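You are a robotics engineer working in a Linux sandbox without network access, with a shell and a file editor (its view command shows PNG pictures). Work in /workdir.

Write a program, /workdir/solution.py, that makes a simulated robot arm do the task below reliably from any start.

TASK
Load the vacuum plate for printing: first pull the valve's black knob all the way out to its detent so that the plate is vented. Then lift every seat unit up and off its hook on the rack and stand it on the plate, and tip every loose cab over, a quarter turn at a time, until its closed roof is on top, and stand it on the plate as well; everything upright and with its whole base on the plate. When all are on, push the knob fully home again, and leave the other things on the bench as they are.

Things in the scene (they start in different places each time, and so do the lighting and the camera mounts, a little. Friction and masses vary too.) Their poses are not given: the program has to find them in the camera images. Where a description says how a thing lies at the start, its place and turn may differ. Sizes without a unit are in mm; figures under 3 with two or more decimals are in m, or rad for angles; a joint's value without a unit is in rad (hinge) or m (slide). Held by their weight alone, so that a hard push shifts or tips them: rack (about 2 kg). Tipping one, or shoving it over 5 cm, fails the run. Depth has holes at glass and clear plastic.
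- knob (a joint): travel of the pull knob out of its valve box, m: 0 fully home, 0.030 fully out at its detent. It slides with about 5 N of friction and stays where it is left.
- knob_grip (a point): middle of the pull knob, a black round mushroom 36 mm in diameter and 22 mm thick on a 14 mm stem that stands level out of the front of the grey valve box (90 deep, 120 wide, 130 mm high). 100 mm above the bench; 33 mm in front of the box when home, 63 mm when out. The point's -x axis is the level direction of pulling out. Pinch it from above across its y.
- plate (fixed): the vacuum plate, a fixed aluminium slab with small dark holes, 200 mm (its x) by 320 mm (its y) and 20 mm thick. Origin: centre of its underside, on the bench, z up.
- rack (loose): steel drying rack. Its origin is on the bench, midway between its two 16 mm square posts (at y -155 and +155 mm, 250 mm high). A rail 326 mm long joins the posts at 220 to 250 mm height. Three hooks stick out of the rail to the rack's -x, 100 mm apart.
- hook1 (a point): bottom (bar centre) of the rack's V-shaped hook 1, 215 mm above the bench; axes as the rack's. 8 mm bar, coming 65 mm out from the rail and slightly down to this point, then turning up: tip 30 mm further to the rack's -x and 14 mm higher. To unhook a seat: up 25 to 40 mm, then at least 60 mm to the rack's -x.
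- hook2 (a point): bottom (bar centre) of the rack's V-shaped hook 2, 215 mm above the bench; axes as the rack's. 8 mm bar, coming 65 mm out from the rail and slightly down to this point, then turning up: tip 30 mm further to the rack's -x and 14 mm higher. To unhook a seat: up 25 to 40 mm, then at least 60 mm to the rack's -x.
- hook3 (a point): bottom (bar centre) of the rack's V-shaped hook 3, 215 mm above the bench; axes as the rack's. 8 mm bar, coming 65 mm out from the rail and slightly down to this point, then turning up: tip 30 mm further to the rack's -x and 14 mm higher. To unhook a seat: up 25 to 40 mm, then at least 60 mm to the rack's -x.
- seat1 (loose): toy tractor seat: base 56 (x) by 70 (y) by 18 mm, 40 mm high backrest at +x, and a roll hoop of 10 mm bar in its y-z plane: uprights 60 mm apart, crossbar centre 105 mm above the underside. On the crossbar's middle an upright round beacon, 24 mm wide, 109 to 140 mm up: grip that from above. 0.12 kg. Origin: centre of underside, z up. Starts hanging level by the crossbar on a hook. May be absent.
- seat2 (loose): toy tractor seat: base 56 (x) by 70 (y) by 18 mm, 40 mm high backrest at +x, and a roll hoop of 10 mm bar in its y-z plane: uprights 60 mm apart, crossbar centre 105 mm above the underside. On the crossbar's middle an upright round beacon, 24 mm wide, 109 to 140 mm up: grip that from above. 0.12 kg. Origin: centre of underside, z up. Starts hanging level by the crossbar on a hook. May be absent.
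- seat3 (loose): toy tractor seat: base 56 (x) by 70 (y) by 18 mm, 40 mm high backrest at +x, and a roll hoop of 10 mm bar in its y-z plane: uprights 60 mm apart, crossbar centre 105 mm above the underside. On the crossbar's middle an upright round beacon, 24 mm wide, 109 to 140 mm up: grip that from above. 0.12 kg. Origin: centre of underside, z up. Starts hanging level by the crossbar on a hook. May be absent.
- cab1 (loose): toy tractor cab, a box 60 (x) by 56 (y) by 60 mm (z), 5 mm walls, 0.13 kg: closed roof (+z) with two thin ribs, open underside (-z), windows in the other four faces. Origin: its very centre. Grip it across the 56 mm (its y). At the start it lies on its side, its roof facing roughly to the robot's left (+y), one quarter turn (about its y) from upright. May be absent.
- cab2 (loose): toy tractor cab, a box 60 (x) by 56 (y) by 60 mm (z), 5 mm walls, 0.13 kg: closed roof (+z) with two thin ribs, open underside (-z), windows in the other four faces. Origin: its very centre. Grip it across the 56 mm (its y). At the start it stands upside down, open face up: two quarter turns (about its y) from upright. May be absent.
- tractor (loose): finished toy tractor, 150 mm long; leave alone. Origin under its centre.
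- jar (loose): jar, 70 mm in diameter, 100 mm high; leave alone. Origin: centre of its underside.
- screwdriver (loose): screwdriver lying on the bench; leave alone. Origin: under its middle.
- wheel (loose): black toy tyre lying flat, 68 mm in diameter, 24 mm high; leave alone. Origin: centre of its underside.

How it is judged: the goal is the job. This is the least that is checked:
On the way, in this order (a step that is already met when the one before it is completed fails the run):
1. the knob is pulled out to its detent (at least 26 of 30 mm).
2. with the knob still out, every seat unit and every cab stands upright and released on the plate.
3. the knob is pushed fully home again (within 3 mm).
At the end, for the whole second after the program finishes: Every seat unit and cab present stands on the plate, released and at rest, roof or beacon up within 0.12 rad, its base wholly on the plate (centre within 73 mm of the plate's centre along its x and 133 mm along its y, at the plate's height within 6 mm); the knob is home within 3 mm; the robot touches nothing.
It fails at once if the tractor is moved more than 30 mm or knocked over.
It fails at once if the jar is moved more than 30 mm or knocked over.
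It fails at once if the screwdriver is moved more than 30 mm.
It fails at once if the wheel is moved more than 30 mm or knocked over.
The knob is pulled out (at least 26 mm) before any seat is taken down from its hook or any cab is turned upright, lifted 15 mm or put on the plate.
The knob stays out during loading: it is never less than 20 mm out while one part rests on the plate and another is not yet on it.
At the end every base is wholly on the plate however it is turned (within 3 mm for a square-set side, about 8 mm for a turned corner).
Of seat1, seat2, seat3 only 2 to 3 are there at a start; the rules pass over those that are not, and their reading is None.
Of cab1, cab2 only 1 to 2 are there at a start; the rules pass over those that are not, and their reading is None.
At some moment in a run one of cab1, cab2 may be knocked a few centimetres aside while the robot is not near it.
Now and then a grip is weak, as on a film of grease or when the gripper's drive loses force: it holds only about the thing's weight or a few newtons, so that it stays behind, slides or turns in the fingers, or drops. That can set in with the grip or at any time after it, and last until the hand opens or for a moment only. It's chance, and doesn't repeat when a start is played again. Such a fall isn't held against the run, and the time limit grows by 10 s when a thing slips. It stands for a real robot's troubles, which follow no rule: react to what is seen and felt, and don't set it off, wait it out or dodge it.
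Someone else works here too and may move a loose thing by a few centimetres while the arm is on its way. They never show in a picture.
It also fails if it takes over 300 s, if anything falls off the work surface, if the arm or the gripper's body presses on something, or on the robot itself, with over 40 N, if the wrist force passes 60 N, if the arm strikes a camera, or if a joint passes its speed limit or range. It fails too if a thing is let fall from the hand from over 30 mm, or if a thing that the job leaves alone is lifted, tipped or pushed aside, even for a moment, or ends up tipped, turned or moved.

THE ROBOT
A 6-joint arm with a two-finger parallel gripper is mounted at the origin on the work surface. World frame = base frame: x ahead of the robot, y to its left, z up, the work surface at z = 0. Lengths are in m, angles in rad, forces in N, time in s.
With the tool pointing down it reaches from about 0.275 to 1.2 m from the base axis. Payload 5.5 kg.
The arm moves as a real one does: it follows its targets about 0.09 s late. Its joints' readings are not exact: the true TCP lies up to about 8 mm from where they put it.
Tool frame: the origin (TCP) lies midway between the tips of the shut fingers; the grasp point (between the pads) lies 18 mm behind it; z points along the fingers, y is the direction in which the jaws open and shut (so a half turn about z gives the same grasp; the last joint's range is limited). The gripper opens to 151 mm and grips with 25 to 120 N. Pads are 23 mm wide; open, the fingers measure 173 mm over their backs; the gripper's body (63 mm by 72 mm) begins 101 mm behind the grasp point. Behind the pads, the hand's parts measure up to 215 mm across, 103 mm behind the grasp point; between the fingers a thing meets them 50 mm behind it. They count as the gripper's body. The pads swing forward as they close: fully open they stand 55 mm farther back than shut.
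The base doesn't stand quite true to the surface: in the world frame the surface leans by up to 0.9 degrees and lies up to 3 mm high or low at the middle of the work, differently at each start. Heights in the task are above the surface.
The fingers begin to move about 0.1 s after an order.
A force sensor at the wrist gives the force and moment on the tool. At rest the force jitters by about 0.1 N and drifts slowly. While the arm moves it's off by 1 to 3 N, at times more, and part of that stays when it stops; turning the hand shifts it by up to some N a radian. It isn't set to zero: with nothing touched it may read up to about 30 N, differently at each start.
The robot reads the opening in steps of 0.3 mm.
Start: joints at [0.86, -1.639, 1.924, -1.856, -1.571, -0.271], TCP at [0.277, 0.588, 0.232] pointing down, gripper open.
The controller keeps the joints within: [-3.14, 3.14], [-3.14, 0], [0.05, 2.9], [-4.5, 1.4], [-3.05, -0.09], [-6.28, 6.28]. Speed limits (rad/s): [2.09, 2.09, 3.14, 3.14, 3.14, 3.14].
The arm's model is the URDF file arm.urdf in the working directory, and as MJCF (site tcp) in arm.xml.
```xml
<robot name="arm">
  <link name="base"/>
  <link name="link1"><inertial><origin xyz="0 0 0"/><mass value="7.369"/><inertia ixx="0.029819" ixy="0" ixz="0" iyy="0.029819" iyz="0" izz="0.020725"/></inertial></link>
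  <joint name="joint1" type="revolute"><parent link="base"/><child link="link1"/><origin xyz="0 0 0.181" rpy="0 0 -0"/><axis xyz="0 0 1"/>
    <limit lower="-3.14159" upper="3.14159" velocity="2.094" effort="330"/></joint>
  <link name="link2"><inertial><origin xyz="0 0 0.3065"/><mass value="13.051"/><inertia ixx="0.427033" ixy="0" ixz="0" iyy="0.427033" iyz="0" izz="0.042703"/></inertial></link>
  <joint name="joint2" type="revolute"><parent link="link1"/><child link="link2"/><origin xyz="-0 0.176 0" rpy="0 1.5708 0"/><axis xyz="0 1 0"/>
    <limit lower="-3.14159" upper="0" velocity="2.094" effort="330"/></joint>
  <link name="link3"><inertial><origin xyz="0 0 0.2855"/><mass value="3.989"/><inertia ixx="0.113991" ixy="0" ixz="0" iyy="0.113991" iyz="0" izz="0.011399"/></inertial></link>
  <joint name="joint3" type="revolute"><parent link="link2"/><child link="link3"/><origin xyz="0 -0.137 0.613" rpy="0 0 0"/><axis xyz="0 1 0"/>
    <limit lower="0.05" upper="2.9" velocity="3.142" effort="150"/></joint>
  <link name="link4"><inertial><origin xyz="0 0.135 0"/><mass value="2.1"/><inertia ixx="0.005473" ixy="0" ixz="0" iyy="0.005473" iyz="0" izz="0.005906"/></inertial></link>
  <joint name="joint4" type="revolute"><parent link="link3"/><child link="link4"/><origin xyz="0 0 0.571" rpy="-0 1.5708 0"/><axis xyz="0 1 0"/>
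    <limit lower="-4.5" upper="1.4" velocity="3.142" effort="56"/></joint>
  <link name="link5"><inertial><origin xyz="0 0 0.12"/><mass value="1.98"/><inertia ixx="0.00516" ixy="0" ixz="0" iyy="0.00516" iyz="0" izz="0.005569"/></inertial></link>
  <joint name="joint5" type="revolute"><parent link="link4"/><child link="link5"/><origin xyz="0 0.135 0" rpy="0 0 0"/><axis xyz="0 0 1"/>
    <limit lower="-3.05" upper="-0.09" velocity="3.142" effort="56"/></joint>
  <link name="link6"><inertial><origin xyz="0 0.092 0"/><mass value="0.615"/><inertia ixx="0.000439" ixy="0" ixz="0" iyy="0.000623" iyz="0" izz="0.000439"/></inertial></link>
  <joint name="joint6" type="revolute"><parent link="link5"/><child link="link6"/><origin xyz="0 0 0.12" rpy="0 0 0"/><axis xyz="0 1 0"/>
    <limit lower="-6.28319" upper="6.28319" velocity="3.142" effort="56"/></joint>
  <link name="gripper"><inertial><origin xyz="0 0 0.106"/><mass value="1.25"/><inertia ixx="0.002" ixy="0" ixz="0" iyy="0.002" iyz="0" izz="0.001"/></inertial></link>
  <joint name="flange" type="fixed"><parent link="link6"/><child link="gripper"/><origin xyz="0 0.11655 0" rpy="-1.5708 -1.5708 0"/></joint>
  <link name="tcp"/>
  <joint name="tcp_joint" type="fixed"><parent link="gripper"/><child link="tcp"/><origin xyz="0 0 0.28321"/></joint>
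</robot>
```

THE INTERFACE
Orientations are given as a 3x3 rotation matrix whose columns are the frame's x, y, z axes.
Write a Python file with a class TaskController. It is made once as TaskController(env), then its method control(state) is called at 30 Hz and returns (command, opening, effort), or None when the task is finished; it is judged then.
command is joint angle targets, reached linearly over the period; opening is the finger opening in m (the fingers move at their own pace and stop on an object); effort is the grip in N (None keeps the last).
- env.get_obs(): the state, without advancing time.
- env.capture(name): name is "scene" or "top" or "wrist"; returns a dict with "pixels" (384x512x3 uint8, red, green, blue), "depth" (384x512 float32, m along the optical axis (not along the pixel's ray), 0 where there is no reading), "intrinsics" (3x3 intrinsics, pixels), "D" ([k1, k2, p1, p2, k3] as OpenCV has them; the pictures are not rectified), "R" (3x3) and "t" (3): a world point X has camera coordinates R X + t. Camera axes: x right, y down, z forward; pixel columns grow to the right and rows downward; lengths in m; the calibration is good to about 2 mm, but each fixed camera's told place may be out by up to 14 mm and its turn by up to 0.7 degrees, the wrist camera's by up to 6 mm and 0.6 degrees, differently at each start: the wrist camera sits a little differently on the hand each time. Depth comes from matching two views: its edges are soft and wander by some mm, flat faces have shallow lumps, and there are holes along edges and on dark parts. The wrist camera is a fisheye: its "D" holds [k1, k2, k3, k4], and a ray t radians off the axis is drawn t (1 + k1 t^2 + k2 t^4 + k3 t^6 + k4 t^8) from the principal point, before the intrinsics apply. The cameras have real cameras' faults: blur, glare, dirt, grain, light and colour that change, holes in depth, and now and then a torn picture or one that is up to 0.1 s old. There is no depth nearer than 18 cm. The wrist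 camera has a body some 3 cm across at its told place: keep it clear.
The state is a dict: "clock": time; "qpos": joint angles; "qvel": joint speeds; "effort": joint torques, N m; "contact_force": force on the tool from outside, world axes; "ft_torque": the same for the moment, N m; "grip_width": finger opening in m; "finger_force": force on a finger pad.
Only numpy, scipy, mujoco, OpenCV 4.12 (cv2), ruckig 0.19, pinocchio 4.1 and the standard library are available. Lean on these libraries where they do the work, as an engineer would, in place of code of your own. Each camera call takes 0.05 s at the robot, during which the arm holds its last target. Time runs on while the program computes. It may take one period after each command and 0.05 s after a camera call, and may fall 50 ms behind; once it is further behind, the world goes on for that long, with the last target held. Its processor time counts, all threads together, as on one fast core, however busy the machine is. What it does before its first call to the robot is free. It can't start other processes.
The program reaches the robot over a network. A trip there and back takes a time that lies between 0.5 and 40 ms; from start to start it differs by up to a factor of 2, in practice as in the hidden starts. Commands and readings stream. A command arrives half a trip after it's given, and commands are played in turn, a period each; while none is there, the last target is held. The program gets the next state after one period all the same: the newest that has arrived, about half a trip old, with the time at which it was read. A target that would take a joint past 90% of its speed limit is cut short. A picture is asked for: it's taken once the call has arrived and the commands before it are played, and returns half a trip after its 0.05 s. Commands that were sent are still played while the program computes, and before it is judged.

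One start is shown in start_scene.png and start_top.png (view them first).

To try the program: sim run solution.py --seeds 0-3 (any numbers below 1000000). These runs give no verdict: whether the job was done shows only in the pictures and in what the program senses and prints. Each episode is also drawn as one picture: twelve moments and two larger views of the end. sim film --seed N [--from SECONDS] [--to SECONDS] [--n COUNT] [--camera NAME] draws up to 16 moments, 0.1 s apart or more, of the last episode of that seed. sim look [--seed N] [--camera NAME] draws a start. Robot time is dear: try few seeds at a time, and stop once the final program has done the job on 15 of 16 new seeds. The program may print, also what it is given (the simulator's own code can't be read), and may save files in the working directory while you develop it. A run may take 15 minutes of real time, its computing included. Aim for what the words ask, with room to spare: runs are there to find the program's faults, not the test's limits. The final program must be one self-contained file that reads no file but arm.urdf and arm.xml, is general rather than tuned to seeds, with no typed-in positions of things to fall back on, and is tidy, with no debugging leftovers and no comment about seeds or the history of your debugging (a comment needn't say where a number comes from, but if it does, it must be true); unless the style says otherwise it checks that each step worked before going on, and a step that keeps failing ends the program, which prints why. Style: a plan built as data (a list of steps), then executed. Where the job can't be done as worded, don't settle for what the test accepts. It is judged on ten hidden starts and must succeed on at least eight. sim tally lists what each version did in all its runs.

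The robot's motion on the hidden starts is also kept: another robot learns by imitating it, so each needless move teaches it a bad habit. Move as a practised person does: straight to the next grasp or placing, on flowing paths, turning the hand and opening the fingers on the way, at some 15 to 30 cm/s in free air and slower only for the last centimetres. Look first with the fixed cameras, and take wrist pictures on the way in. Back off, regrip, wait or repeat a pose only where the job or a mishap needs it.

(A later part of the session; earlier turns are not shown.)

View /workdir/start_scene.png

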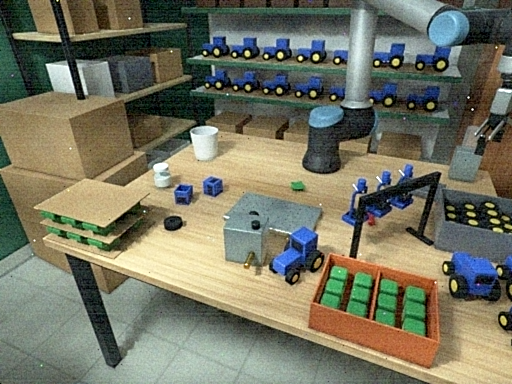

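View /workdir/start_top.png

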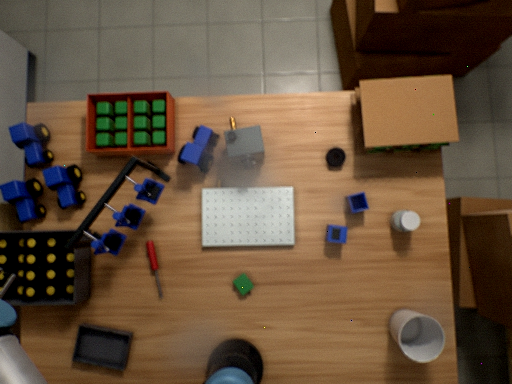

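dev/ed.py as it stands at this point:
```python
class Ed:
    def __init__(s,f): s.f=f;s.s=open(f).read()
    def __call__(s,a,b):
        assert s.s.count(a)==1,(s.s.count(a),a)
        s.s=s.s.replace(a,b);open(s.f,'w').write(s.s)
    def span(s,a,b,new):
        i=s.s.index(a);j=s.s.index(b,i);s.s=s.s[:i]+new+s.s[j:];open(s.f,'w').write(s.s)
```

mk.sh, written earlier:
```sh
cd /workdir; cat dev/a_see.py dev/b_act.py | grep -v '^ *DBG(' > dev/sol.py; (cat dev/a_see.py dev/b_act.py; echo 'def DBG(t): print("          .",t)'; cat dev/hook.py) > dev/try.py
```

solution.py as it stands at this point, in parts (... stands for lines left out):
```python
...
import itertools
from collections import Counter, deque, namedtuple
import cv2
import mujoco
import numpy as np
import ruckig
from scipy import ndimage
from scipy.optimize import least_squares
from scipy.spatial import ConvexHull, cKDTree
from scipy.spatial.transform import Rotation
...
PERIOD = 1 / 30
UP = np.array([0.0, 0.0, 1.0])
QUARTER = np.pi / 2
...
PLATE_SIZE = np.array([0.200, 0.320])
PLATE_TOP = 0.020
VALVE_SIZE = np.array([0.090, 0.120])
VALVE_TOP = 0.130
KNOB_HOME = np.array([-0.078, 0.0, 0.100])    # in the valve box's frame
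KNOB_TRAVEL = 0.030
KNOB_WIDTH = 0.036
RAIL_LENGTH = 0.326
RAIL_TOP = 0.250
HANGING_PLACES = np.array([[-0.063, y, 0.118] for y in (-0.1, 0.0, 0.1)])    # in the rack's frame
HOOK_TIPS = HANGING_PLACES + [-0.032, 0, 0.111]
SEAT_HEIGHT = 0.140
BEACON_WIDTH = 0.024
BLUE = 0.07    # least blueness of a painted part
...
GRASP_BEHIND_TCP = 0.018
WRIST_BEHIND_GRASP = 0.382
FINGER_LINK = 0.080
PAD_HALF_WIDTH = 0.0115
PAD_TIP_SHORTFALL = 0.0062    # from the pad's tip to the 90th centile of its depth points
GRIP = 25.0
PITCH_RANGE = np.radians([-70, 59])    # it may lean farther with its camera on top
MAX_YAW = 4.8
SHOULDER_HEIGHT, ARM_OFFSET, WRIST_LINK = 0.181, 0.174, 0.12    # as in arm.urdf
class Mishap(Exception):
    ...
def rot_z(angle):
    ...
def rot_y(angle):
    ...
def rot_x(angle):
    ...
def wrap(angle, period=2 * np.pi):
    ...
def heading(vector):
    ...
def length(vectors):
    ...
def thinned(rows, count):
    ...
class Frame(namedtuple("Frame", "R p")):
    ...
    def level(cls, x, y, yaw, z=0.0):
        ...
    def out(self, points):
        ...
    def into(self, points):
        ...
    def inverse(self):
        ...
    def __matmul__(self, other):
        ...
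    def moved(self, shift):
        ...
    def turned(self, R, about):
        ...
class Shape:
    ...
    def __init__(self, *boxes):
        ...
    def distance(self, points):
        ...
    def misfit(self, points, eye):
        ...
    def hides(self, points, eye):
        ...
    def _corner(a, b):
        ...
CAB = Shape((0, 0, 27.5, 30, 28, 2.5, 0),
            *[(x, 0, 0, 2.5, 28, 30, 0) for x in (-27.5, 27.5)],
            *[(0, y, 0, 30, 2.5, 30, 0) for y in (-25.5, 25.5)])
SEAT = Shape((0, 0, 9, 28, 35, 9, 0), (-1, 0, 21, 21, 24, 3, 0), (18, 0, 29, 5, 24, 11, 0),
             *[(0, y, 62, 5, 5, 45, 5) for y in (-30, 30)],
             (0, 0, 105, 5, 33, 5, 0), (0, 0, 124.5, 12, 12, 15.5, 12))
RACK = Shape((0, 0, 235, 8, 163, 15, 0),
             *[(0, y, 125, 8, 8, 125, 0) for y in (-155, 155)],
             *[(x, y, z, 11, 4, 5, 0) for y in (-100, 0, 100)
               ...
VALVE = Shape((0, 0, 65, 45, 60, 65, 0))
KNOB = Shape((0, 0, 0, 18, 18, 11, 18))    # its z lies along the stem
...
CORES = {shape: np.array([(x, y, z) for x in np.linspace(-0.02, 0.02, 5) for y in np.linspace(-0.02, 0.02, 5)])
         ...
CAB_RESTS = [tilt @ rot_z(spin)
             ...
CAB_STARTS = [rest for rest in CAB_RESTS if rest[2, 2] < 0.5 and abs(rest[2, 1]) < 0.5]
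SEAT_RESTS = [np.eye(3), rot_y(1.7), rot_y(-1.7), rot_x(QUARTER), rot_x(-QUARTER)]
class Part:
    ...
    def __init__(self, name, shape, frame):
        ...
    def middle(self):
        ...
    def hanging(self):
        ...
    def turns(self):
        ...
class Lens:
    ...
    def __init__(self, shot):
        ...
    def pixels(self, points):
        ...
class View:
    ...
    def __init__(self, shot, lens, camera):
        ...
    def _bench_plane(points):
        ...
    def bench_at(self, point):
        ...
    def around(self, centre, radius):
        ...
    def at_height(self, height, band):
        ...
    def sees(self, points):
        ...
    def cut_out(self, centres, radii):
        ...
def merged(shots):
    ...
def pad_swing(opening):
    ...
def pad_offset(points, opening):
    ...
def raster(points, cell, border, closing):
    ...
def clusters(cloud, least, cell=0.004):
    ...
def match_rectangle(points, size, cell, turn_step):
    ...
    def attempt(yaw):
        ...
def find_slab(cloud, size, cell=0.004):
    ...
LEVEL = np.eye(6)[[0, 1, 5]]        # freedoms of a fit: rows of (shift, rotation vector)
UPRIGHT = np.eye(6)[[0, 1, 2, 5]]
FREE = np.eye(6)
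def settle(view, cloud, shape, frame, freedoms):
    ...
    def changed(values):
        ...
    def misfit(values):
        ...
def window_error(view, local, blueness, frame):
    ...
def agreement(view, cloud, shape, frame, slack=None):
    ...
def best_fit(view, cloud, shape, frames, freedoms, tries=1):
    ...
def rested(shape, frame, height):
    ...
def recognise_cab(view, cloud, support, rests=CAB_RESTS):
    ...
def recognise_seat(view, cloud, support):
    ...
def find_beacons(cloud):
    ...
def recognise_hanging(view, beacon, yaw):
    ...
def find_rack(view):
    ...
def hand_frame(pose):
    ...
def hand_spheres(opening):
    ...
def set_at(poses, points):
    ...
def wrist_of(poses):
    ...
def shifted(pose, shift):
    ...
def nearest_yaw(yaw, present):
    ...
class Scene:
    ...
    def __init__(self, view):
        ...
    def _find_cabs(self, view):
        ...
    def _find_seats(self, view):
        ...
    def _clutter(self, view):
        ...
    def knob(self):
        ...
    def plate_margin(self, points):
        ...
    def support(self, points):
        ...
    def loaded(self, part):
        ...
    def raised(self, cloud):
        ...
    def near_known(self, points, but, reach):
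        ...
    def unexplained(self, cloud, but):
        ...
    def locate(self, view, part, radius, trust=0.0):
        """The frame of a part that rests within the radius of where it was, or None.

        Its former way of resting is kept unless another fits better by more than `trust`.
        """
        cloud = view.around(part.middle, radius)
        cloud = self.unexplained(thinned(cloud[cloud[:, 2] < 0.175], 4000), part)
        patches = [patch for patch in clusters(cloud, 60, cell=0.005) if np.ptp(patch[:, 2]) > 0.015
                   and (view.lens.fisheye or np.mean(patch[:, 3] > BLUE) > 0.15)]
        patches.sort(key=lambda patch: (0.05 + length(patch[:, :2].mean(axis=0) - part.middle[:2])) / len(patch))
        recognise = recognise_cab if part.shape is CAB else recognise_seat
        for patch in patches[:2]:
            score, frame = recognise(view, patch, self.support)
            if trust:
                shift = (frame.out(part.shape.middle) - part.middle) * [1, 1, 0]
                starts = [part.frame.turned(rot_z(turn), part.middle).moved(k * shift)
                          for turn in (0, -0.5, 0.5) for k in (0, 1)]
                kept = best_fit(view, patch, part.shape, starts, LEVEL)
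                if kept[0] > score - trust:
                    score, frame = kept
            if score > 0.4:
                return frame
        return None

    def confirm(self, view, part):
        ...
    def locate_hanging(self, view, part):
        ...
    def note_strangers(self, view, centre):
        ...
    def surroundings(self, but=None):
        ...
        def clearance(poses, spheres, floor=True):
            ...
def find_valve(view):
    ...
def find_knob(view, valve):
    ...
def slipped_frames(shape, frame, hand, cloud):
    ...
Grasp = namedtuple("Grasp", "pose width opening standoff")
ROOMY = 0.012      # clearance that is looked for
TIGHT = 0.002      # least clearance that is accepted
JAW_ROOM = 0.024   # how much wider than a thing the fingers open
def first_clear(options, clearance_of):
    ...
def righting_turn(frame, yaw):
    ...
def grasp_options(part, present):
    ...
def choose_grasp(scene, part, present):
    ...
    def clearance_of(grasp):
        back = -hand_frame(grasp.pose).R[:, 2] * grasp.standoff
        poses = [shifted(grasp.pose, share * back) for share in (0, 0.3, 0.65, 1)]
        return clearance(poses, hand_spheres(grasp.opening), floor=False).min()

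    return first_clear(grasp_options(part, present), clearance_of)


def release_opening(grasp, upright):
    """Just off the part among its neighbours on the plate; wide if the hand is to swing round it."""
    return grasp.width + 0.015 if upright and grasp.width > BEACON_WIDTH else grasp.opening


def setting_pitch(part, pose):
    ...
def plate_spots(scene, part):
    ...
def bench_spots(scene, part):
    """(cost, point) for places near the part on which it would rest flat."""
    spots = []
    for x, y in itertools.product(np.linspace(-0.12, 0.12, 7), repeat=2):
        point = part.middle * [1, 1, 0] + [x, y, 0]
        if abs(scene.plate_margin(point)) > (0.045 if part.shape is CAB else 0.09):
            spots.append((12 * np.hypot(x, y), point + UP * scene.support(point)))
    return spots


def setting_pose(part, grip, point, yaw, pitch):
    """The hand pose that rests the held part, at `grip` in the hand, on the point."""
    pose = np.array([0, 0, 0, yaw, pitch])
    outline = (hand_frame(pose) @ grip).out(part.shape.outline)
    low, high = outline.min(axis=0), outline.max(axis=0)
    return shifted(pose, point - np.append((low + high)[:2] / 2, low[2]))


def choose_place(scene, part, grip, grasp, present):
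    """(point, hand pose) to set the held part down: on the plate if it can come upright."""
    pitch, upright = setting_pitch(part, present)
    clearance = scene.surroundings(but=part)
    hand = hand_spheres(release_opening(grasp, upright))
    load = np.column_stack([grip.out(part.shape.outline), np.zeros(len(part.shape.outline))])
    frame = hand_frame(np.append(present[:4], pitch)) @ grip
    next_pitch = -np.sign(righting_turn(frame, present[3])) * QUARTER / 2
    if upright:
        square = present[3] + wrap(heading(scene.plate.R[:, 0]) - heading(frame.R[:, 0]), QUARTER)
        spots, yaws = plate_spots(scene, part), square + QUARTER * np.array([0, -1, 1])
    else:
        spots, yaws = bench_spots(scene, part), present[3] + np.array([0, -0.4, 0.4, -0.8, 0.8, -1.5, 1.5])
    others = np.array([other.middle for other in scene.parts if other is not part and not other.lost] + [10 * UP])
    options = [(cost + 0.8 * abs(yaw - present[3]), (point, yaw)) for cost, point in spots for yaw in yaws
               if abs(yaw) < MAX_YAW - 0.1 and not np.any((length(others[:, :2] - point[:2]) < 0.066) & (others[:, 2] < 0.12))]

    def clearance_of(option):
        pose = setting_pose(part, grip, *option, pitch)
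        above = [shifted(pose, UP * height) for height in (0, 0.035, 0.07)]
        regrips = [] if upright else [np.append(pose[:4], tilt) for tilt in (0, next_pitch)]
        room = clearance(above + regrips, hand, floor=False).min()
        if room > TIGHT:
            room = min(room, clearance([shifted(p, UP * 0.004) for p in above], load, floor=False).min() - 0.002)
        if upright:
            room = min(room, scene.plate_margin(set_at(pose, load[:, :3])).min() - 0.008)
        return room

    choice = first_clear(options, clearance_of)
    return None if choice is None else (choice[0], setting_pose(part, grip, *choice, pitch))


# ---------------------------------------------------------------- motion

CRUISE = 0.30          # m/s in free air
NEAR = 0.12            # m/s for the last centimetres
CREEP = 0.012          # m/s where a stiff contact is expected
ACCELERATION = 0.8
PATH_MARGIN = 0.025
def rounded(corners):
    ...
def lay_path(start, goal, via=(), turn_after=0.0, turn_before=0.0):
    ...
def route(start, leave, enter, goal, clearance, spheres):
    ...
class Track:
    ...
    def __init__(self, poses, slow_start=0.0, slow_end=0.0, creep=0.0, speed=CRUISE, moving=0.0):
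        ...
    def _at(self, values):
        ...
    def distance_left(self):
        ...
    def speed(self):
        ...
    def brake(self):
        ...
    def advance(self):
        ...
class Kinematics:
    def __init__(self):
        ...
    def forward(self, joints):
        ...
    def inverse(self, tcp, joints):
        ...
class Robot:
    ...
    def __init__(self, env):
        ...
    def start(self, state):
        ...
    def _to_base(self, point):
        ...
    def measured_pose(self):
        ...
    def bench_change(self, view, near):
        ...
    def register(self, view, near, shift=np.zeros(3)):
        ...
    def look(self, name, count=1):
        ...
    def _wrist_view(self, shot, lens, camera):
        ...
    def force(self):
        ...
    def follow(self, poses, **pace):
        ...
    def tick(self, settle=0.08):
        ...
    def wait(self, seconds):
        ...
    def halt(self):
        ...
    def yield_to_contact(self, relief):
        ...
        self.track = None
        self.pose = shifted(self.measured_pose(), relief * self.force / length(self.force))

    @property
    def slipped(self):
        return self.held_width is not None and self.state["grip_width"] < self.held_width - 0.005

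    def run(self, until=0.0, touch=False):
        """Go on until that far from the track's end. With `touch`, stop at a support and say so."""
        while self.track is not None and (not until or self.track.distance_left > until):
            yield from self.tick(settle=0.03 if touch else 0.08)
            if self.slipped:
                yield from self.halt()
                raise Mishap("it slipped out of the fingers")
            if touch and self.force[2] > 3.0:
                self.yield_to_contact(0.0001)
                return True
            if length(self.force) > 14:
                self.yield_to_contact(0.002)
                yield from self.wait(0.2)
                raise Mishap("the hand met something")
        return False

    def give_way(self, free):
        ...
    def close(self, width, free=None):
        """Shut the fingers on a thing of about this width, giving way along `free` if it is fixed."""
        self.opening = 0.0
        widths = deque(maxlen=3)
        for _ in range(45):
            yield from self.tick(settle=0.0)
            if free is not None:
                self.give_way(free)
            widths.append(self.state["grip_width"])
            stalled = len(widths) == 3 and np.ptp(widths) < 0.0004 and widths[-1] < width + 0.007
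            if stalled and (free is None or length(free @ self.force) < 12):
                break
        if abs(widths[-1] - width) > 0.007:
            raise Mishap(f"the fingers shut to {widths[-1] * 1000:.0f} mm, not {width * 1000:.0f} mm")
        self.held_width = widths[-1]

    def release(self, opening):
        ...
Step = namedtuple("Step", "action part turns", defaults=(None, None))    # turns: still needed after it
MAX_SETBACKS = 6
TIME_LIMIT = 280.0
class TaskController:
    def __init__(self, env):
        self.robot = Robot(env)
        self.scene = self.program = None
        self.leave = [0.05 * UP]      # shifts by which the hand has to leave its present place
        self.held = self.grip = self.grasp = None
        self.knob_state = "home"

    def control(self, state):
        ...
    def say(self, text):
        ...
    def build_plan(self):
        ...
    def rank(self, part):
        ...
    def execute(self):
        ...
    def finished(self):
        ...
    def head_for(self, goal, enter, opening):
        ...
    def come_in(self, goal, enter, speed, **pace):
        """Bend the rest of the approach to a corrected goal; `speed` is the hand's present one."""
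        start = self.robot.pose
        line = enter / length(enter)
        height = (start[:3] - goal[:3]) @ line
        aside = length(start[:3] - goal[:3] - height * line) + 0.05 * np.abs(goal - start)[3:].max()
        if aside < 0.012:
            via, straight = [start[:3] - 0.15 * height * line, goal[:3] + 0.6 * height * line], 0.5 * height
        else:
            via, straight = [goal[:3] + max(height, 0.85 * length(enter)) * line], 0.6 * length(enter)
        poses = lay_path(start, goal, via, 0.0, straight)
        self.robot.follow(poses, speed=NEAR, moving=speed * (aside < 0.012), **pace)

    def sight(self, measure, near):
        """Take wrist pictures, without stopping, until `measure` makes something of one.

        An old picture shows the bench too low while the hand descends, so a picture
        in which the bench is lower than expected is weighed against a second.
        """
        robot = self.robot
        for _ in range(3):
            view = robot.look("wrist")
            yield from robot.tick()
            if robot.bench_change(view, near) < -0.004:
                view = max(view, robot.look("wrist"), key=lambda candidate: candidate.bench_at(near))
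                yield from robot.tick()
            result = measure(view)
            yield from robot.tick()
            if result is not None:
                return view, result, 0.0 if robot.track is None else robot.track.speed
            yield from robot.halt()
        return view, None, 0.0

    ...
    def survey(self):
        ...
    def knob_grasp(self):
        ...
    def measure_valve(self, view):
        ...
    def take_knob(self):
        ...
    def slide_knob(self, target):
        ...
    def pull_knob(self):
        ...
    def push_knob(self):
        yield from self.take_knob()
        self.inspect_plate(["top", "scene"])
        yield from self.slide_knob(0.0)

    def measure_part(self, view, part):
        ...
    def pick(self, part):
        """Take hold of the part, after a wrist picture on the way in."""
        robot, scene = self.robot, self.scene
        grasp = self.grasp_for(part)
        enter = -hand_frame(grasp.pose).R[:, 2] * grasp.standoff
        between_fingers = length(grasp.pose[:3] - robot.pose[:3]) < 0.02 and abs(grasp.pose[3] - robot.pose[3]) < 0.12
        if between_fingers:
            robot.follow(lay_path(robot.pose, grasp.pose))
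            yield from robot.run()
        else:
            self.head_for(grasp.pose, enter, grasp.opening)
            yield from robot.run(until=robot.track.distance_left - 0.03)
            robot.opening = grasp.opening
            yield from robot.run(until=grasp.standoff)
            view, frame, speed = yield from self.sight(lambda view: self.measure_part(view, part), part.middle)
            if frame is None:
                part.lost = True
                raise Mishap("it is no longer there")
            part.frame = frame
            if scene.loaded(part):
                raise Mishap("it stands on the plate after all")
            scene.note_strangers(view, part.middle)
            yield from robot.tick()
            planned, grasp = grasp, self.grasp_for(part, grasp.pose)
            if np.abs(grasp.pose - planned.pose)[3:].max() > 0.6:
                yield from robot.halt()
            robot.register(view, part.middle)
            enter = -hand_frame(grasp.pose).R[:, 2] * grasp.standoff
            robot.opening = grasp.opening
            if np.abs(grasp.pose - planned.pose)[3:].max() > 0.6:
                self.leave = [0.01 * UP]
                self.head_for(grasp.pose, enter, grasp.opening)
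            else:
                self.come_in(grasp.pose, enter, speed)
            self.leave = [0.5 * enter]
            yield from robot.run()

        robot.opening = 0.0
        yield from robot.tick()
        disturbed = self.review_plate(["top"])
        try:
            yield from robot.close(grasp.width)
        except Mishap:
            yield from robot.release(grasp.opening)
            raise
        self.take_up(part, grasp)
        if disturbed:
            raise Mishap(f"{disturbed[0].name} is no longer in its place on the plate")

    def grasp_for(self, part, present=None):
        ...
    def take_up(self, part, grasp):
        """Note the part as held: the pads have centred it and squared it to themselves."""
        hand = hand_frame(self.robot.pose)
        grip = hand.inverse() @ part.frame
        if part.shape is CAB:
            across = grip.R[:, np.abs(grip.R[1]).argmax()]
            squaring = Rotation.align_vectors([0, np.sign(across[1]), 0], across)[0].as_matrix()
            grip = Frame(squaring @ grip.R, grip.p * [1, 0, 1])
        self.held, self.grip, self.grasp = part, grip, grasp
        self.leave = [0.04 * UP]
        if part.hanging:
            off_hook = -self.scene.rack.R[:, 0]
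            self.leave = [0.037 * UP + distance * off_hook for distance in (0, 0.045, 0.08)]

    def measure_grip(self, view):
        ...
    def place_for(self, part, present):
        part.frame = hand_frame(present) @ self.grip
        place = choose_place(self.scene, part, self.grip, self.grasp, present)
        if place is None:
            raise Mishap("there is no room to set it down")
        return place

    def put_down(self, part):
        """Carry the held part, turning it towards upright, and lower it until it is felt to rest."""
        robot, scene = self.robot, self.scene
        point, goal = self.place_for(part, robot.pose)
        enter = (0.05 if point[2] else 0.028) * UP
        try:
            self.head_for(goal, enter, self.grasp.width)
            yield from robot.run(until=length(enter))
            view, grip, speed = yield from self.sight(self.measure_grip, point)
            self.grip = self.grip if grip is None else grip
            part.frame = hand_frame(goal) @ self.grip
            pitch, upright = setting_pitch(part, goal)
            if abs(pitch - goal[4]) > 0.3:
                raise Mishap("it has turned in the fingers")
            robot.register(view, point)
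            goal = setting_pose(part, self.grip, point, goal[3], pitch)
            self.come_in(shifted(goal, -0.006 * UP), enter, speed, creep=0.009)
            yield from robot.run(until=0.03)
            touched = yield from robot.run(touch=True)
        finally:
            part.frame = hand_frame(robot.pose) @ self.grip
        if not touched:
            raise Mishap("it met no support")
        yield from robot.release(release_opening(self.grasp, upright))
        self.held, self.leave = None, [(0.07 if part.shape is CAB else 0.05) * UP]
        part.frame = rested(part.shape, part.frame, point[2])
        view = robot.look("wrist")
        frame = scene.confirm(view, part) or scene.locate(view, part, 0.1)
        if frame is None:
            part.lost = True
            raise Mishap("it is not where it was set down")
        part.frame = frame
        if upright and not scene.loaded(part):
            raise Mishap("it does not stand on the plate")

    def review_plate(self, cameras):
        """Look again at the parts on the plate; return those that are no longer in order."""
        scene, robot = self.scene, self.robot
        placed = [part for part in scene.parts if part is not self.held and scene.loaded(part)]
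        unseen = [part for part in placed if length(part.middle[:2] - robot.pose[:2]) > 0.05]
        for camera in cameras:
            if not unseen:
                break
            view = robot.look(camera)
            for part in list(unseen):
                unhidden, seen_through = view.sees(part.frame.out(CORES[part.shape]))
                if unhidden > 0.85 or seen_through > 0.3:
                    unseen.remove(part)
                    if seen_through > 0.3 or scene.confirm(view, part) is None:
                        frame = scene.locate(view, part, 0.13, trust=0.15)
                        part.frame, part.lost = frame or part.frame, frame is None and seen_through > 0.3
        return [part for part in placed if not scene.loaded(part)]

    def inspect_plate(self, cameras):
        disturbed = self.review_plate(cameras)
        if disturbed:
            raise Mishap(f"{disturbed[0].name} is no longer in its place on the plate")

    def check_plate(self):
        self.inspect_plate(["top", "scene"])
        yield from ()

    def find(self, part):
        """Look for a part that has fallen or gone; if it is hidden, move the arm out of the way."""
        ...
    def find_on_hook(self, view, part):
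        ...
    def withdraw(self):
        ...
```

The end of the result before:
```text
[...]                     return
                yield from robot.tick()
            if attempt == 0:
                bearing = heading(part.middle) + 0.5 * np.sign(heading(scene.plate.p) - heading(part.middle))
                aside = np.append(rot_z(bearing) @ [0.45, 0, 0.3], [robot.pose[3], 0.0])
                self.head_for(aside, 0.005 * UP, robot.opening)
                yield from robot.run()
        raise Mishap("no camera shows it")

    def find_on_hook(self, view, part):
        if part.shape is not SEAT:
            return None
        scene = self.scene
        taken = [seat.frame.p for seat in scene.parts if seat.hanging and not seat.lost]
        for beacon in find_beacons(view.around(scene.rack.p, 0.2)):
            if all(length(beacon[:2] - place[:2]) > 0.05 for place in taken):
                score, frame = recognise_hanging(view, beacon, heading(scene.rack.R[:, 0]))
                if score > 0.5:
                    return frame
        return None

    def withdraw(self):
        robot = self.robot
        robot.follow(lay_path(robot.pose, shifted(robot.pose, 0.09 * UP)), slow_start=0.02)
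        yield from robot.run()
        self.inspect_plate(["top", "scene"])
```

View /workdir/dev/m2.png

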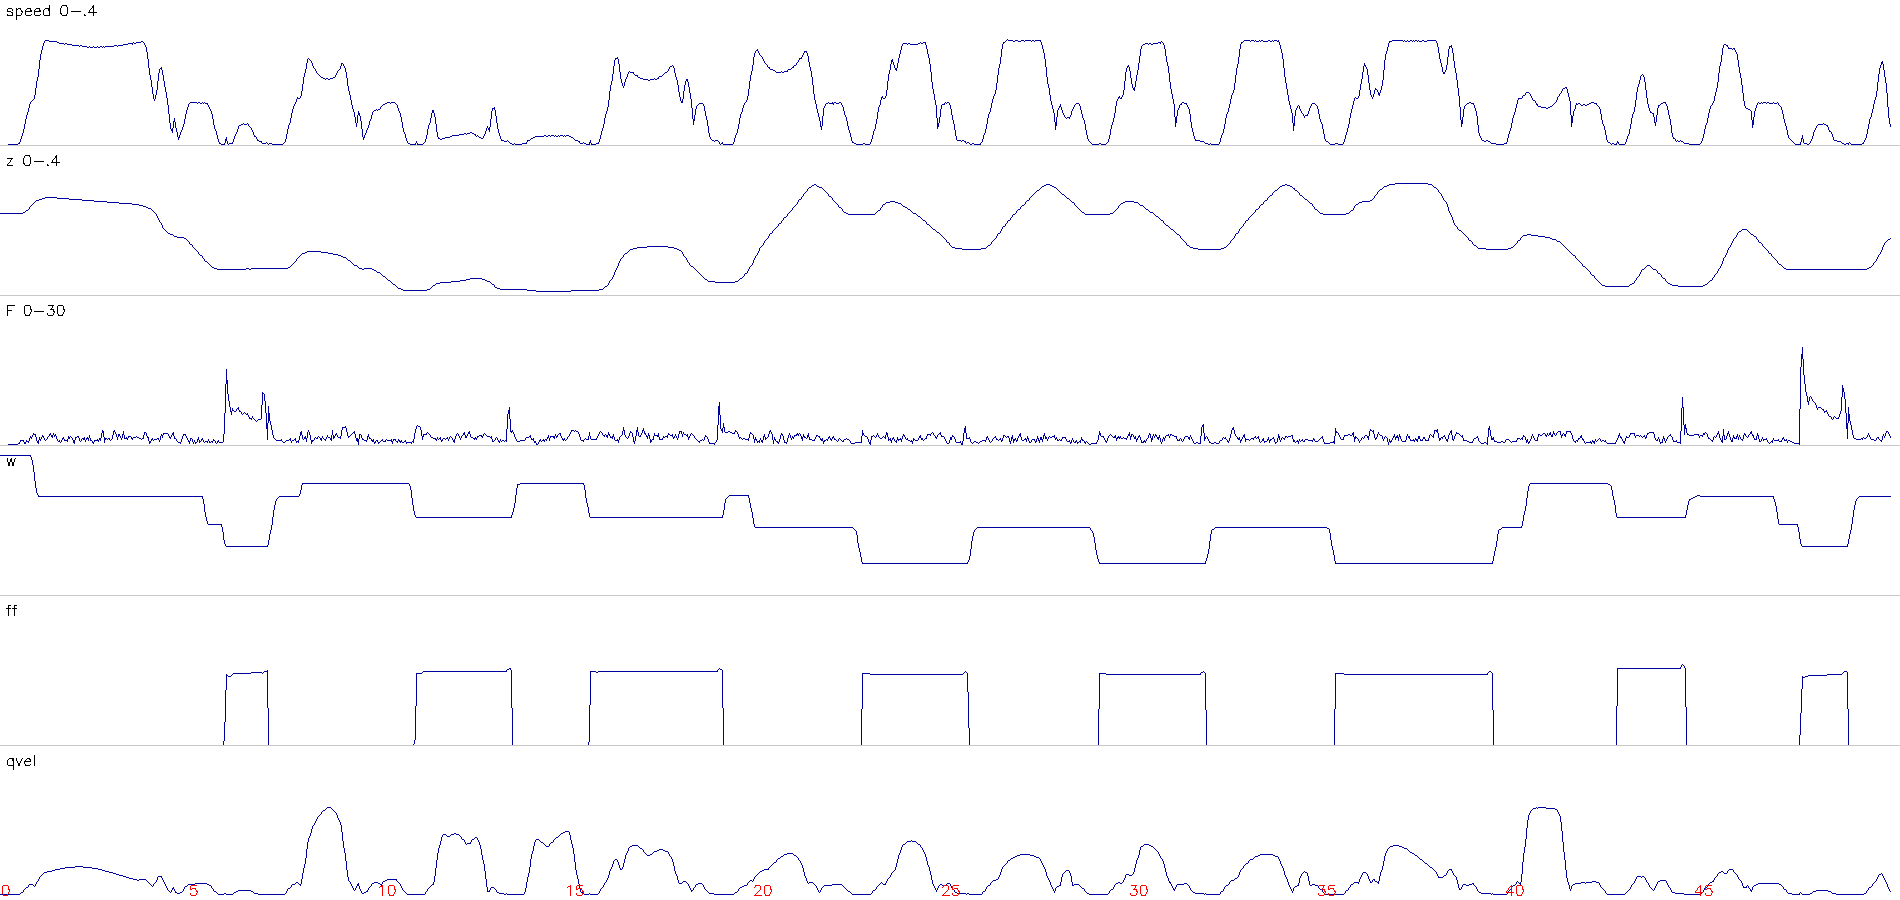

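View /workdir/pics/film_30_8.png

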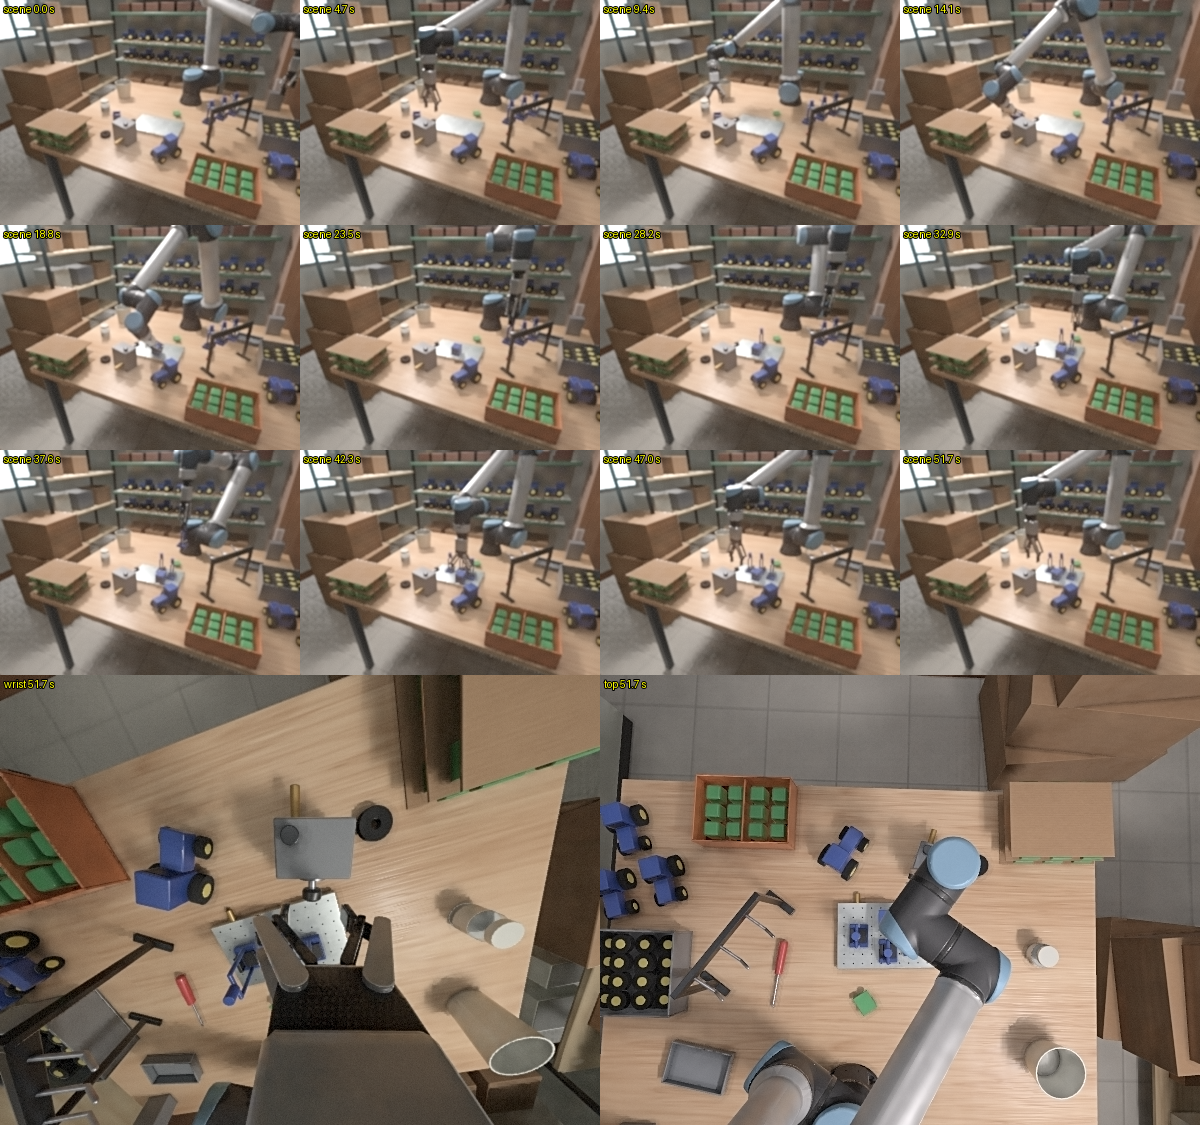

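```bash
cd /workdir/dev; python3 - <<'E'
from ed import Ed
R=Ed('b_act.py')
R.span("        aside = length(start[:3] - goal[:3] - height * line)","    def sight(",'''        straight = min(0.6 * length(enter), 0.75 * height)
        via = [start[:3] - 0.1 * (height - straight) * line]
        via += [goal[:3] + share * straight * line for share in (1.1, 0.7)]
        self.robot.follow(lay_path(start, goal, via, 0.0, straight), speed=NEAR, moving=speed, **pace)

''')
R("[:120]","[:250]")
R.span("def choose_place(","# ---------------------------------------------------------------- motion",'''def choose_place(scene, part, grip, grasp, present):
    """(point, hand pose) to set the held part down: on the plate if it can come upright there."""
    pitch, upright = setting_pitch(part, present)
    clearance = scene.surroundings(but=part)
    load = np.column_stack([grip.out(part.shape.outline), np.zeros(len(part.shape.outline))])
    frame = hand_frame(np.append(present[:4], pitch)) @ grip
    next_pitch = 0.0 if upright else -np.sign(righting_turn(frame, present[3])) * QUARTER / 2
    others = np.array([other.middle for other in scene.parts if other is not part and not other.lost] + [10 * UP])
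    others = others[others[:, 2] < 0.12]

    def best_of(spots, yaws, final):
        hand = hand_spheres(release_opening(grasp, final))

        def clearance_of(option):
            pose = setting_pose(part, grip, *option, pitch)
            above = [shifted(pose, UP * height) for height in (0.004, 0.035, 0.07)]
            regrips = [] if final else [np.append(pose[:4], tilt) for tilt in (0, next_pitch)]
            room = clearance(above + regrips, hand, floor=False).min()
            if room > TIGHT:
                room = min(room, clearance(above, load, floor=False).min() - 0.002)
            return min(room, scene.plate_margin(set_at(pose, load[:, :3])).min() - 0.008) if final else room

        free = [(cost, point) for cost, point in spots if np.all(length(others[:, :2] - point[:2]) > 0.066)]
        return first_clear([(cost + 0.8 * abs(yaw - present[3]), (point, yaw)) for cost, point in free
                            for yaw in yaws if abs(yaw) < MAX_YAW], clearance_of)

    square = present[3] + wrap(heading(scene.plate.R[:, 0]) - heading(frame.R[:, 0]), QUARTER)
    choice = best_of(plate_spots(scene, part), square + QUARTER * np.arange(-2, 3), True) if upright else None
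    choice = choice or best_of(bench_spots(scene, part), present[3] + np.array([0, -0.4, 0.4, -0.8, 0.8, -1.5, 1.5]), False)
    return None if choice is None else (choice[0], setting_pose(part, grip, *choice, pitch))


''')
R('''def release_opening(grasp, upright):''','''def release_opening(grasp, final):''')
R("if upright and grasp.width > BEACON_WIDTH","if final and grasp.width > BEACON_WIDTH")
R("if abs(scene.plate_margin(point)) > (0.045 if part.shape is CAB else 0.09):","if abs(scene.plate_margin(point)) > (0.05 if part.shape is CAB else 0.09):")
R('''        patches = [patch for patch in clusters(cloud, 60, cell=0.005) if np.ptp(patch[:, 2]) > 0.015
                   and (view.lens.fisheye or np.mean(patch[:, 3] > BLUE) > 0.15)]
''','''        patches = [patch for patch in clusters(cloud, 60, cell=0.005)
                   if np.ptp(patch[:, :2], axis=0).max() > 0.04 and np.percentile(patch[:, 3], 85) > BLUE / 2]
''')
R('''        self.held, self.grip, self.grasp = part, grip, grasp
        self.leave = [0.04 * UP]
        if part.hanging:
            off_hook = -self.scene.rack.R[:, 0]
            self.leave = [0.037 * UP + distance * off_hook for distance in (0, 0.045, 0.08)]
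''','''        self.held, self.grip, self.grasp = part, grip, grasp

    def way_out(self, part):
        """The shifts that take the held part off its support, or up and off its hook."""
        rack = self.scene.rack
        x, y, z = rack.into(part.frame.p) - HANGING_PLACES[1]
        if not (part.hanging and -0.045 < x < 0.05 and abs(y) < 0.14):
            return [0.04 * UP]
        return [max(0.037 - z, 0.001) * UP - (x + distance) * (distance > 0) * rack.R[:, 0]
                for distance in (0, 0.046, 0.08)]
''')
R.span("    def put_down(self, part):","    def review_plate",'''    def put_down(self, part):
        """Carry the held part, turning it towards upright, and lower it until it is felt to rest."""
        robot, scene = self.robot, self.scene
        point, goal = self.place_for(part, robot.pose)
        enter = (0.05 if point[2] else 0.028) * UP
        try:
            yield from self.lift_off(part, goal, enter)
            yield from robot.run(until=length(enter))
            view, grip, speed = yield from self.sight(self.measure_grip, point)
            self.grip = grip or self.grip
            part.frame = hand_frame(goal) @ self.grip
            pitch, upright = setting_pitch(part, goal)
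            if abs(pitch - goal[4]) > 0.3:
                raise Mishap("it has turned in the fingers")
            robot.register(view, point)
            goal = setting_pose(part, self.grip, point, goal[3], pitch)
            self.come_in(shifted(goal, -0.006 * UP), enter, speed, creep=0.009 if grip else 0.035)
            yield from robot.run(until=0.035)
            touched = yield from robot.run(stop=lambda: robot.supported)
        finally:
            part.frame = hand_frame(robot.pose) @ self.grip
        DBG(f"touched {touched} at {(robot.pose[2] - goal[2]) * 1000:.1f} F {robot.force.round(1)}")
        if touched:
            robot.yield_to_contact(0.0001)
        yield from self.let_go(release_opening(self.grasp, upright and point[2] > 0))
        part.frame = rested(part.shape, part.frame, point[2])
        view = robot.look("wrist")
        frame = scene.confirm(view, part) or scene.locate(view, part, 0.1)
        if frame is None:
            part.lost = True
            raise Mishap("it is not where it was set down")
        part.frame = frame
        if upright and not scene.loaded(part):
            raise Mishap("it does not stand on the plate")

    def lift_off(self, part, goal, enter):
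        """Start to carry the part; if the grip is felt to fail meanwhile, lower it again and let go."""
        robot = self.robot
        origin, just_taken = robot.pose, self.just_taken
        self.just_taken, self.leave = False, self.way_out(part)
        self.head_for(goal, enter, self.grasp.width)
        if not just_taken:
            return
        weak = yield from robot.run(until=robot.track.distance_left - 0.03, stop=lambda: robot.grip_is_weak)
        if weak:
            yield from robot.halt()
            robot.follow(lay_path(robot.pose, origin, [np.append(origin[:2], robot.pose[2])]), speed=0.03)
            if (yield from robot.run(stop=lambda: robot.supported)):
                robot.yield_to_contact(0.0001)
            yield from self.let_go(self.grasp.opening)
            part.lost = True
            raise Mishap("the grip went weak")

    def let_go(self, opening):
        part, self.held = self.held, None
        self.leave = [(0.07 if part.shape is CAB else 0.05) * UP]
        yield from self.robot.release(opening)

''')
R("self.held, self.grip, self.grasp = part, grip, grasp\n","self.held, self.grip, self.grasp, self.just_taken = part, grip, grasp, True\n")
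R('''        self.knob_state = "home"

    def control''','''        self.just_taken = False
        self.knob_state = "home"

    def control''')
R.span("    def run(self, until=0.0, touch=False):","            if length(self.force) > 14:",'''    @property
    def grip_is_weak(self):
        return self.state["finger_force"] < 0.4 * GRIP

    @property
    def supported(self):
        return self.force[2] > 3.0

    def run(self, until=0.0, stop=None):
        """Go on until that far from the track's end, or until `stop` holds; say whether it did."""
        while self.track is not None and (not until or self.track.distance_left > until):
            yield from self.tick(settle=0.08 if stop is None else 0.03)
            if self.slipped:
                raise Mishap("it slipped out of the fingers")
            if stop is not None and stop():
                return True
''')
R('''        self.held_width = widths[-1]
''','''        if self.grip_is_weak:
            raise Mishap("the grip is weak")
        self.held_width = widths[-1]
''')
R('''        except Mishap:
            yield from robot.release(grasp.opening)
            raise
''','''        except Mishap:
            yield from robot.release(grasp.opening)
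            part.lost = True
            raise
''')
R("        self.inspect_plate([\"top\", \"scene\"])\n        yield from ()","        self.inspect_plate()\n        yield from ()")
R.s=R.s.replace('self.inspect_plate(["top", "scene"])','self.inspect_plate()')
R('''    def inspect_plate(self, cameras):
        disturbed = self.review_plate(cameras)''','''    def inspect_plate(self):
        disturbed = self.review_plate(["top", "scene"])''')
E
cat > drop.py <<'E'


# ---- development fault injector: opens the fingers briefly during a carry
_Rec=TaskController
class TaskController(_Rec):
    def __init__(s,env):
        super().__init__(env);s.t0=None;s.done=set();s.until=0;s.rng=None
    def control(s,st):
        if s.rng is None: s.rng=np.random.default_rng(int(abs(st['contact_force'][0])*1e6)+SALT)
        r=super().control(st)
        if r is None: return r
        h=s.held
        if h is None: s.t0=None
        elif h.name in VICTIMS and h.name not in s.done:
            if s.t0 is None: s.t0=st['clock']+s.rng.uniform(*WHEN)
            if st['clock']>s.t0:
                s.done.add(h.name);s.until=st['clock']+.25;s.w=s.robot.held_width+.012;print('DROP',h.name,round(st['clock'],1),s.robot.pose.round(3))
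        if st['clock']<s.until: return r[0],s.w,r[2]
        return r
E
cat > show.sh <<'E'
grep -vE "bench change|review|confirm .* 0\.[5-9]|grip score 0.[789].*dp \[ ?-?0.00[0-4]?[0-9]? +-?0.0* .*|hanging .* 0.[678]|touched True at -?[01]\.|survey|knob closed|withdraw$|check plate$|drawn|printed" dev/out.txt | cut -c1-200
E
cd ..; sh dev/mk.sh; OMP_NUM_THREADS=1 python3 dev/t3.py | grep -B3 -E "MISHAP|NO GR|Error" | cut -c1-170; (cat dev/try.py; echo "VICTIMS=('seat 1','cab 1');WHEN=(0.7,1.5);SALT=0"; cat dev/drop.py) > dev/try_drop.py; sim run dev/try_drop.py --seeds 10-13 > dev/out.txt; sh dev/show.sh
```

```text
seed 10: stopped at 20.91 s: the force at the wrist passed 60 N (20.91 s, 0.12 s of it while the program computed)
  peaks (forces smoothed over 0.04 s; joint_speed as a share of its limit): {'wrist_N': 62.11, 'joint_speed': 0.73}; upsets: ['cab1 knocked at 17.9 s']
       0.0 s  found cab 1 (2 turns), cab 2 (1 turns), seat 1 (0 turns), seat 2 (0 turns), seat 3 (0 turns)
       0.0 s  pull knob
       6.9 s  knob moved 28.6 mm, end stop felt, seen 29.7 mm out
       6.9 s  pick: cab 2
              . locate cab 2 0.86 n 1628 d [-0.    -0.001  0.   ] up [-0.2  1.   0. ]
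      10.1 s  put down: cab 2
      13.2 s  pick: cab 1
              . locate cab 1 0.64 n 1578 d [-0.001  0.001  0.   ] up [-0.  0. -1.]
      18.0 s  put down: cab 1
    DROP cab 1 18.9 [ 0.34  -0.349  0.067 -4.402 -0.107]
      20.0 s  put down: cab 1: the hand met something
      20.0 s  put down: cab 1
              . grip score 0.55 n 1976 dp [ 0.0049 -0.      0.0474] ang [89.5  8.2  0. ]
seed 11: ran (63.43 s, 0.26 s of it while the program computed)
  peaks (forces smoothed over 0.04 s; joint_speed as a share of its limit): {'wrist_N': 22.36, 'joint_speed': 0.65}; upsets: ['cab2 knocked at 32.3 s']
       0.0 s  found cab 1 (2 turns), seat 1 (0 turns), seat 2 (0 turns), seat 3 (0 turns)
       0.0 s  pull knob
       7.0 s  knob moved 29.1 mm, end stop felt, seen 29.3 mm out
       7.0 s  pick: cab 1
              . locate cab 1 0.84 n 1406 d [-0.005  0.004  0.   ] up [ 0.  0. -1.]
      10.7 s  put down: cab 1
    DROP cab 1 11.5 [ 0.501 -0.421  0.067 -1.793 -0.192]
      12.2 s  put down: cab 1: the hand met something
      12.2 s  put down: cab 1
      13.4 s  put down: cab 1: the hand met something
      13.4 s  put down: cab 1
              . grip score 0.52 n 1975 dp [-0.0118  0.      0.0401] ang [-62.8  -9.1  -0. ]
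      14.3 s  put down: cab 1: it has turned in the fingers
      14.7 s  put down: cab 1
              . grip score 0.75 n 1061 dp [-0.0219  0.     -0.0171] ang [48.4  7.   0. ]
      15.8 s  put down: cab 1: it has turned in the fingers
      16.1 s  put down: cab 1
      18.1 s  put down: cab 1: it now needs 2 more quarter turns, not 0
      18.1 s  pick: cab 1
              . locate cab 1 0.82 n 1439 d [-0.001 -0.001 -0.   ] up [-0.  0. -1.]
      20.8 s  put down: cab 1
      23.5 s  pick: cab 1
      25.5 s  put down: cab 1
      28.3 s  pick: seat 1
      32.0 s  put down: seat 1
    DROP seat 1 33.1 [ 0.471 -0.027  0.256 -1.787  0.   ]
      33.6 s  put down: seat 1: it slipped out of the fingers
      34.0 s  find: seat 1
              . locate seat 1 0.81 n 186 d [ 0.031  0.035 -0.059] up [ 0. -0.  1.]
      34.6 s  seat 1 is at [ 0.523 -0.103  0.02 ], 0 turns from upright
      34.6 s  pick: seat 1
              . locate seat 1 0.81 n 474 d [-0.002 -0.001 -0.   ] up [0. 0. 1.]
              . locate cab 1 0.53 n 425 d [-0.01   0.026  0.   ] up [0. 0. 1.]
      36.8 s  put down: seat 1
              . grip score 0.84 n 1568 dp [-0.0005 -0.0005 -0.0003] ang [0.3 0.  0.8]
      38.9 s  pick: seat 2
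      42.0 s  put down: seat 2
      45.6 s  pick: seat 3
      49.1 s  put down: seat 3
              . grip score 0.85 n 1275 dp [0.0039 0.0003 0.0014] ang [-2.4 -0.   0.2]
      52.7 s  push knob
              . confirm seat 3 0.48 n 199 d [-0.0052 -0.001   0.    ]
      57.7 s  knob moved 30.3 mm, end stop felt, seen -6.9 mm out
      57.7 s  push knob: the knob is not at its end stop
              . locate seat 3 0.43 n 270 d [-0.005 -0.014  0.   ] up [-0. -0.  1.]
      57.7 s  push knob
      61.1 s  knob moved 0.3 mm, end stop felt, seen -0.6 mm out
      62.0 s  done
    WEAK [11.7, 33.3] maxcpu [(190, 14.2), (197, 15.7), (316, 57.7), (560, 0.0)]
    REC 0267cce0 [-0.0059  0.0029  0.0021] 11
seed 12: ran (61.98 s, 0.33 s of it while the program computed)
  peaks (forces smoothed over 0.04 s; joint_speed as a share of its limit): {'wrist_N': 16.35, 'joint_speed': 0.75}; upsets: ['cab1 knocked at 18.6 s']
       0.0 s  found cab 1 (1 turns), cab 2 (2 turns), seat 1 (0 turns), seat 2 (0 turns), seat 3 (0 turns)
       0.0 s  pull knob
       6.9 s  knob moved 28.6 mm, end stop felt, seen 29.3 mm out
       6.9 s  pick: cab 2
              . locate cab 2 0.65 n 991 d [0.003 0.002 0.002] up [ 0.1  0.  -1. ]
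      12.2 s  put down: cab 2
      15.1 s  pick: cab 2
      17.0 s  put down: cab 2
              . confirm cab 2 0.31 n 1298 d [ 0.0003 -0.      0.    ]
              . locate cab 2 0.59 n 2199 d [ 0.002 -0.002 -0.   ] up [ 0.  0. -1.]
      20.7 s  put down: cab 2: it does not stand on the plate
      20.7 s  pick: cab 1
              . locate cab 1 0.88 n 1724 d [0.073 0.011 0.   ] up [-0.6  0.8  0. ]
      25.1 s  put down: cab 1
    DROP cab 1 26.5 [ 0.518 -0.1    0.097 -1.407  0.272]
      27.0 s  put down: cab 1: it slipped out of the fingers
      27.4 s  find: cab 1
              . locate cab 1 0.41 n 203 d [ 0.018 -0.085 -0.057] up [0. 0. 1.]
      28.1 s  cab 1 is at [ 0.51  -0.116  0.05 ], 0 turns from upright
      28.1 s  pick: cab 2
              . locate cab 2 0.85 n 838 d [-0.001  0.     0.   ] up [0. 0. 1.]
      30.1 s  pick: cab 2: it stands on the plate after all
      30.5 s  pick: seat 1
      33.4 s  put down: seat 1
    DROP seat 1 34.5 [ 0.538  0.084  0.257 -1.588  0.   ]
      35.0 s  put down: seat 1: it slipped out of the fingers
      35.3 s  find: seat 1
              . locate seat 1 0.83 n 166 d [-0.019 -0.005 -0.018] up [ 0.8 -0.6 -0. ]
      35.9 s  seat 1 is at [ 0.466 -0.013  0.055], 1 turns from upright
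      35.9 s  pick: seat 1
              . locate seat 1 0.83 n 499 d [-0.  0.  0.] up [ 0.8 -0.6 -0. ]
      39.2 s  put down: seat 1
              . grip score 0.88 n 1330 dp [-0.001   0.0004  0.0015] ang [ 0.1 -0.  -0.9]
      42.8 s  pick: seat 2
      46.2 s  put down: seat 2
              . grip score 0.86 n 1608 dp [ 0.001  -0.0011  0.    ] ang [-1.   0.  -0.1]
      48.8 s  pick: seat 3
      51.7 s  put down: seat 3
              . grip score 0.86 n 1613 dp [ 0.0009 -0.0009  0.0003] ang [-0.9  0.  -0.3]
      54.3 s  push knob
      59.6 s  knob moved 30.3 mm, end stop felt, seen -0.5 mm out
      60.5 s  done
    WEAK [26.6, 34.6] maxcpu [(246, 39.2), (287, 35.9), (337, 28.1), (651, 0.0)]
    REC 01580740 [ 0.0014 -0.     -0.0021] 12
seed 13: stopped at 53.50 s: the arm or the gripper's body pressed on something with over 40 N (gripper body on seat1_c5) (53.5 s, 0.09 s of it while the program computed)
  peaks (forces smoothed over 0.04 s; joint_speed as a share of its limit): {'wrist_N': 45.72, 'joint_speed': 0.68}; upsets: ['cab1 was moved 32 mm at 8.0 s']
       0.0 s  found cab 1 (1 turns), cab 2 (2 turns), seat 1 (0 turns), seat 2 (0 turns)
       0.0 s  pull knob
       6.9 s  knob moved 30.0 mm, end stop felt, seen 29.7 mm out
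       6.9 s  pick: cab 2
              . locate cab 2 0.78 n 1622 d [-0.001  0.006  0.   ] up [ 0.  0. -1.]
      10.3 s  put down: cab 2
      13.0 s  pick: cab 2
      15.1 s  put down: cab 2
      18.4 s  pick: cab 1
              . locate cab 1 0.83 n 1391 d [-0.017 -0.02   0.   ] up [-0.2  1.   0. ]
      21.6 s  put down: cab 1
    DROP cab 1 22.9 [ 0.491 -0.292  0.096  1.662 -0.328]
      23.4 s  put down: cab 1: it slipped out of the fingers
      23.8 s  find: cab 1
              . locate cab 1 0.28 n 60 d [-0.03  -0.031 -0.059] up [0.8 0.6 0. ]
              . locate cab 1 0.37 n 140 d [-0.039 -0.037 -0.057] up [0. 0. 1.]
              . locate cab 1 0.53 n 102 d [-0.033 -0.038 -0.057] up [0. 0. 1.]
      26.9 s  cab 1 is at [ 0.515 -0.274  0.05 ], 0 turns from upright
      26.9 s  pick: cab 1
              . locate cab 1 0.85 n 938 d [0.003 0.008 0.   ] up [0. 0. 1.]
      30.0 s  put down: cab 1
      32.0 s  pick: seat 1
      36.1 s  put down: seat 1
    DROP seat 1 37.4 [0.531 0.118 0.256 1.394 0.   ]
      37.9 s  put down: seat 1: it slipped out of the fingers
      38.2 s  find: seat 1
              . locate seat 1 0.82 n 190 d [-0.055  0.093 -0.089] up [ 0. -0.  1.]
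      38.9 s  seat 1 is at [ 0.506  0.084 -0.001], 0 turns from upright
      38.9 s  pick: seat 1
              . locate seat 1 0.80 n 1035 d [ 0.    -0.003  0.   ] up [-0. -0.  1.]
      41.2 s  put down: seat 1
              . grip score 0.85 n 1603 dp [-0.0002 -0.0002  0.0004] ang [-0.1 -0.   0.2]
      43.4 s  pick: seat 2
      47.0 s  put down: seat 2
              . grip score 0.70 n 1542 dp [0.0003 0.0003 0.0001] ang [ 0.  -0.1  1.7]
      51.4 s  push knob
4 run
```

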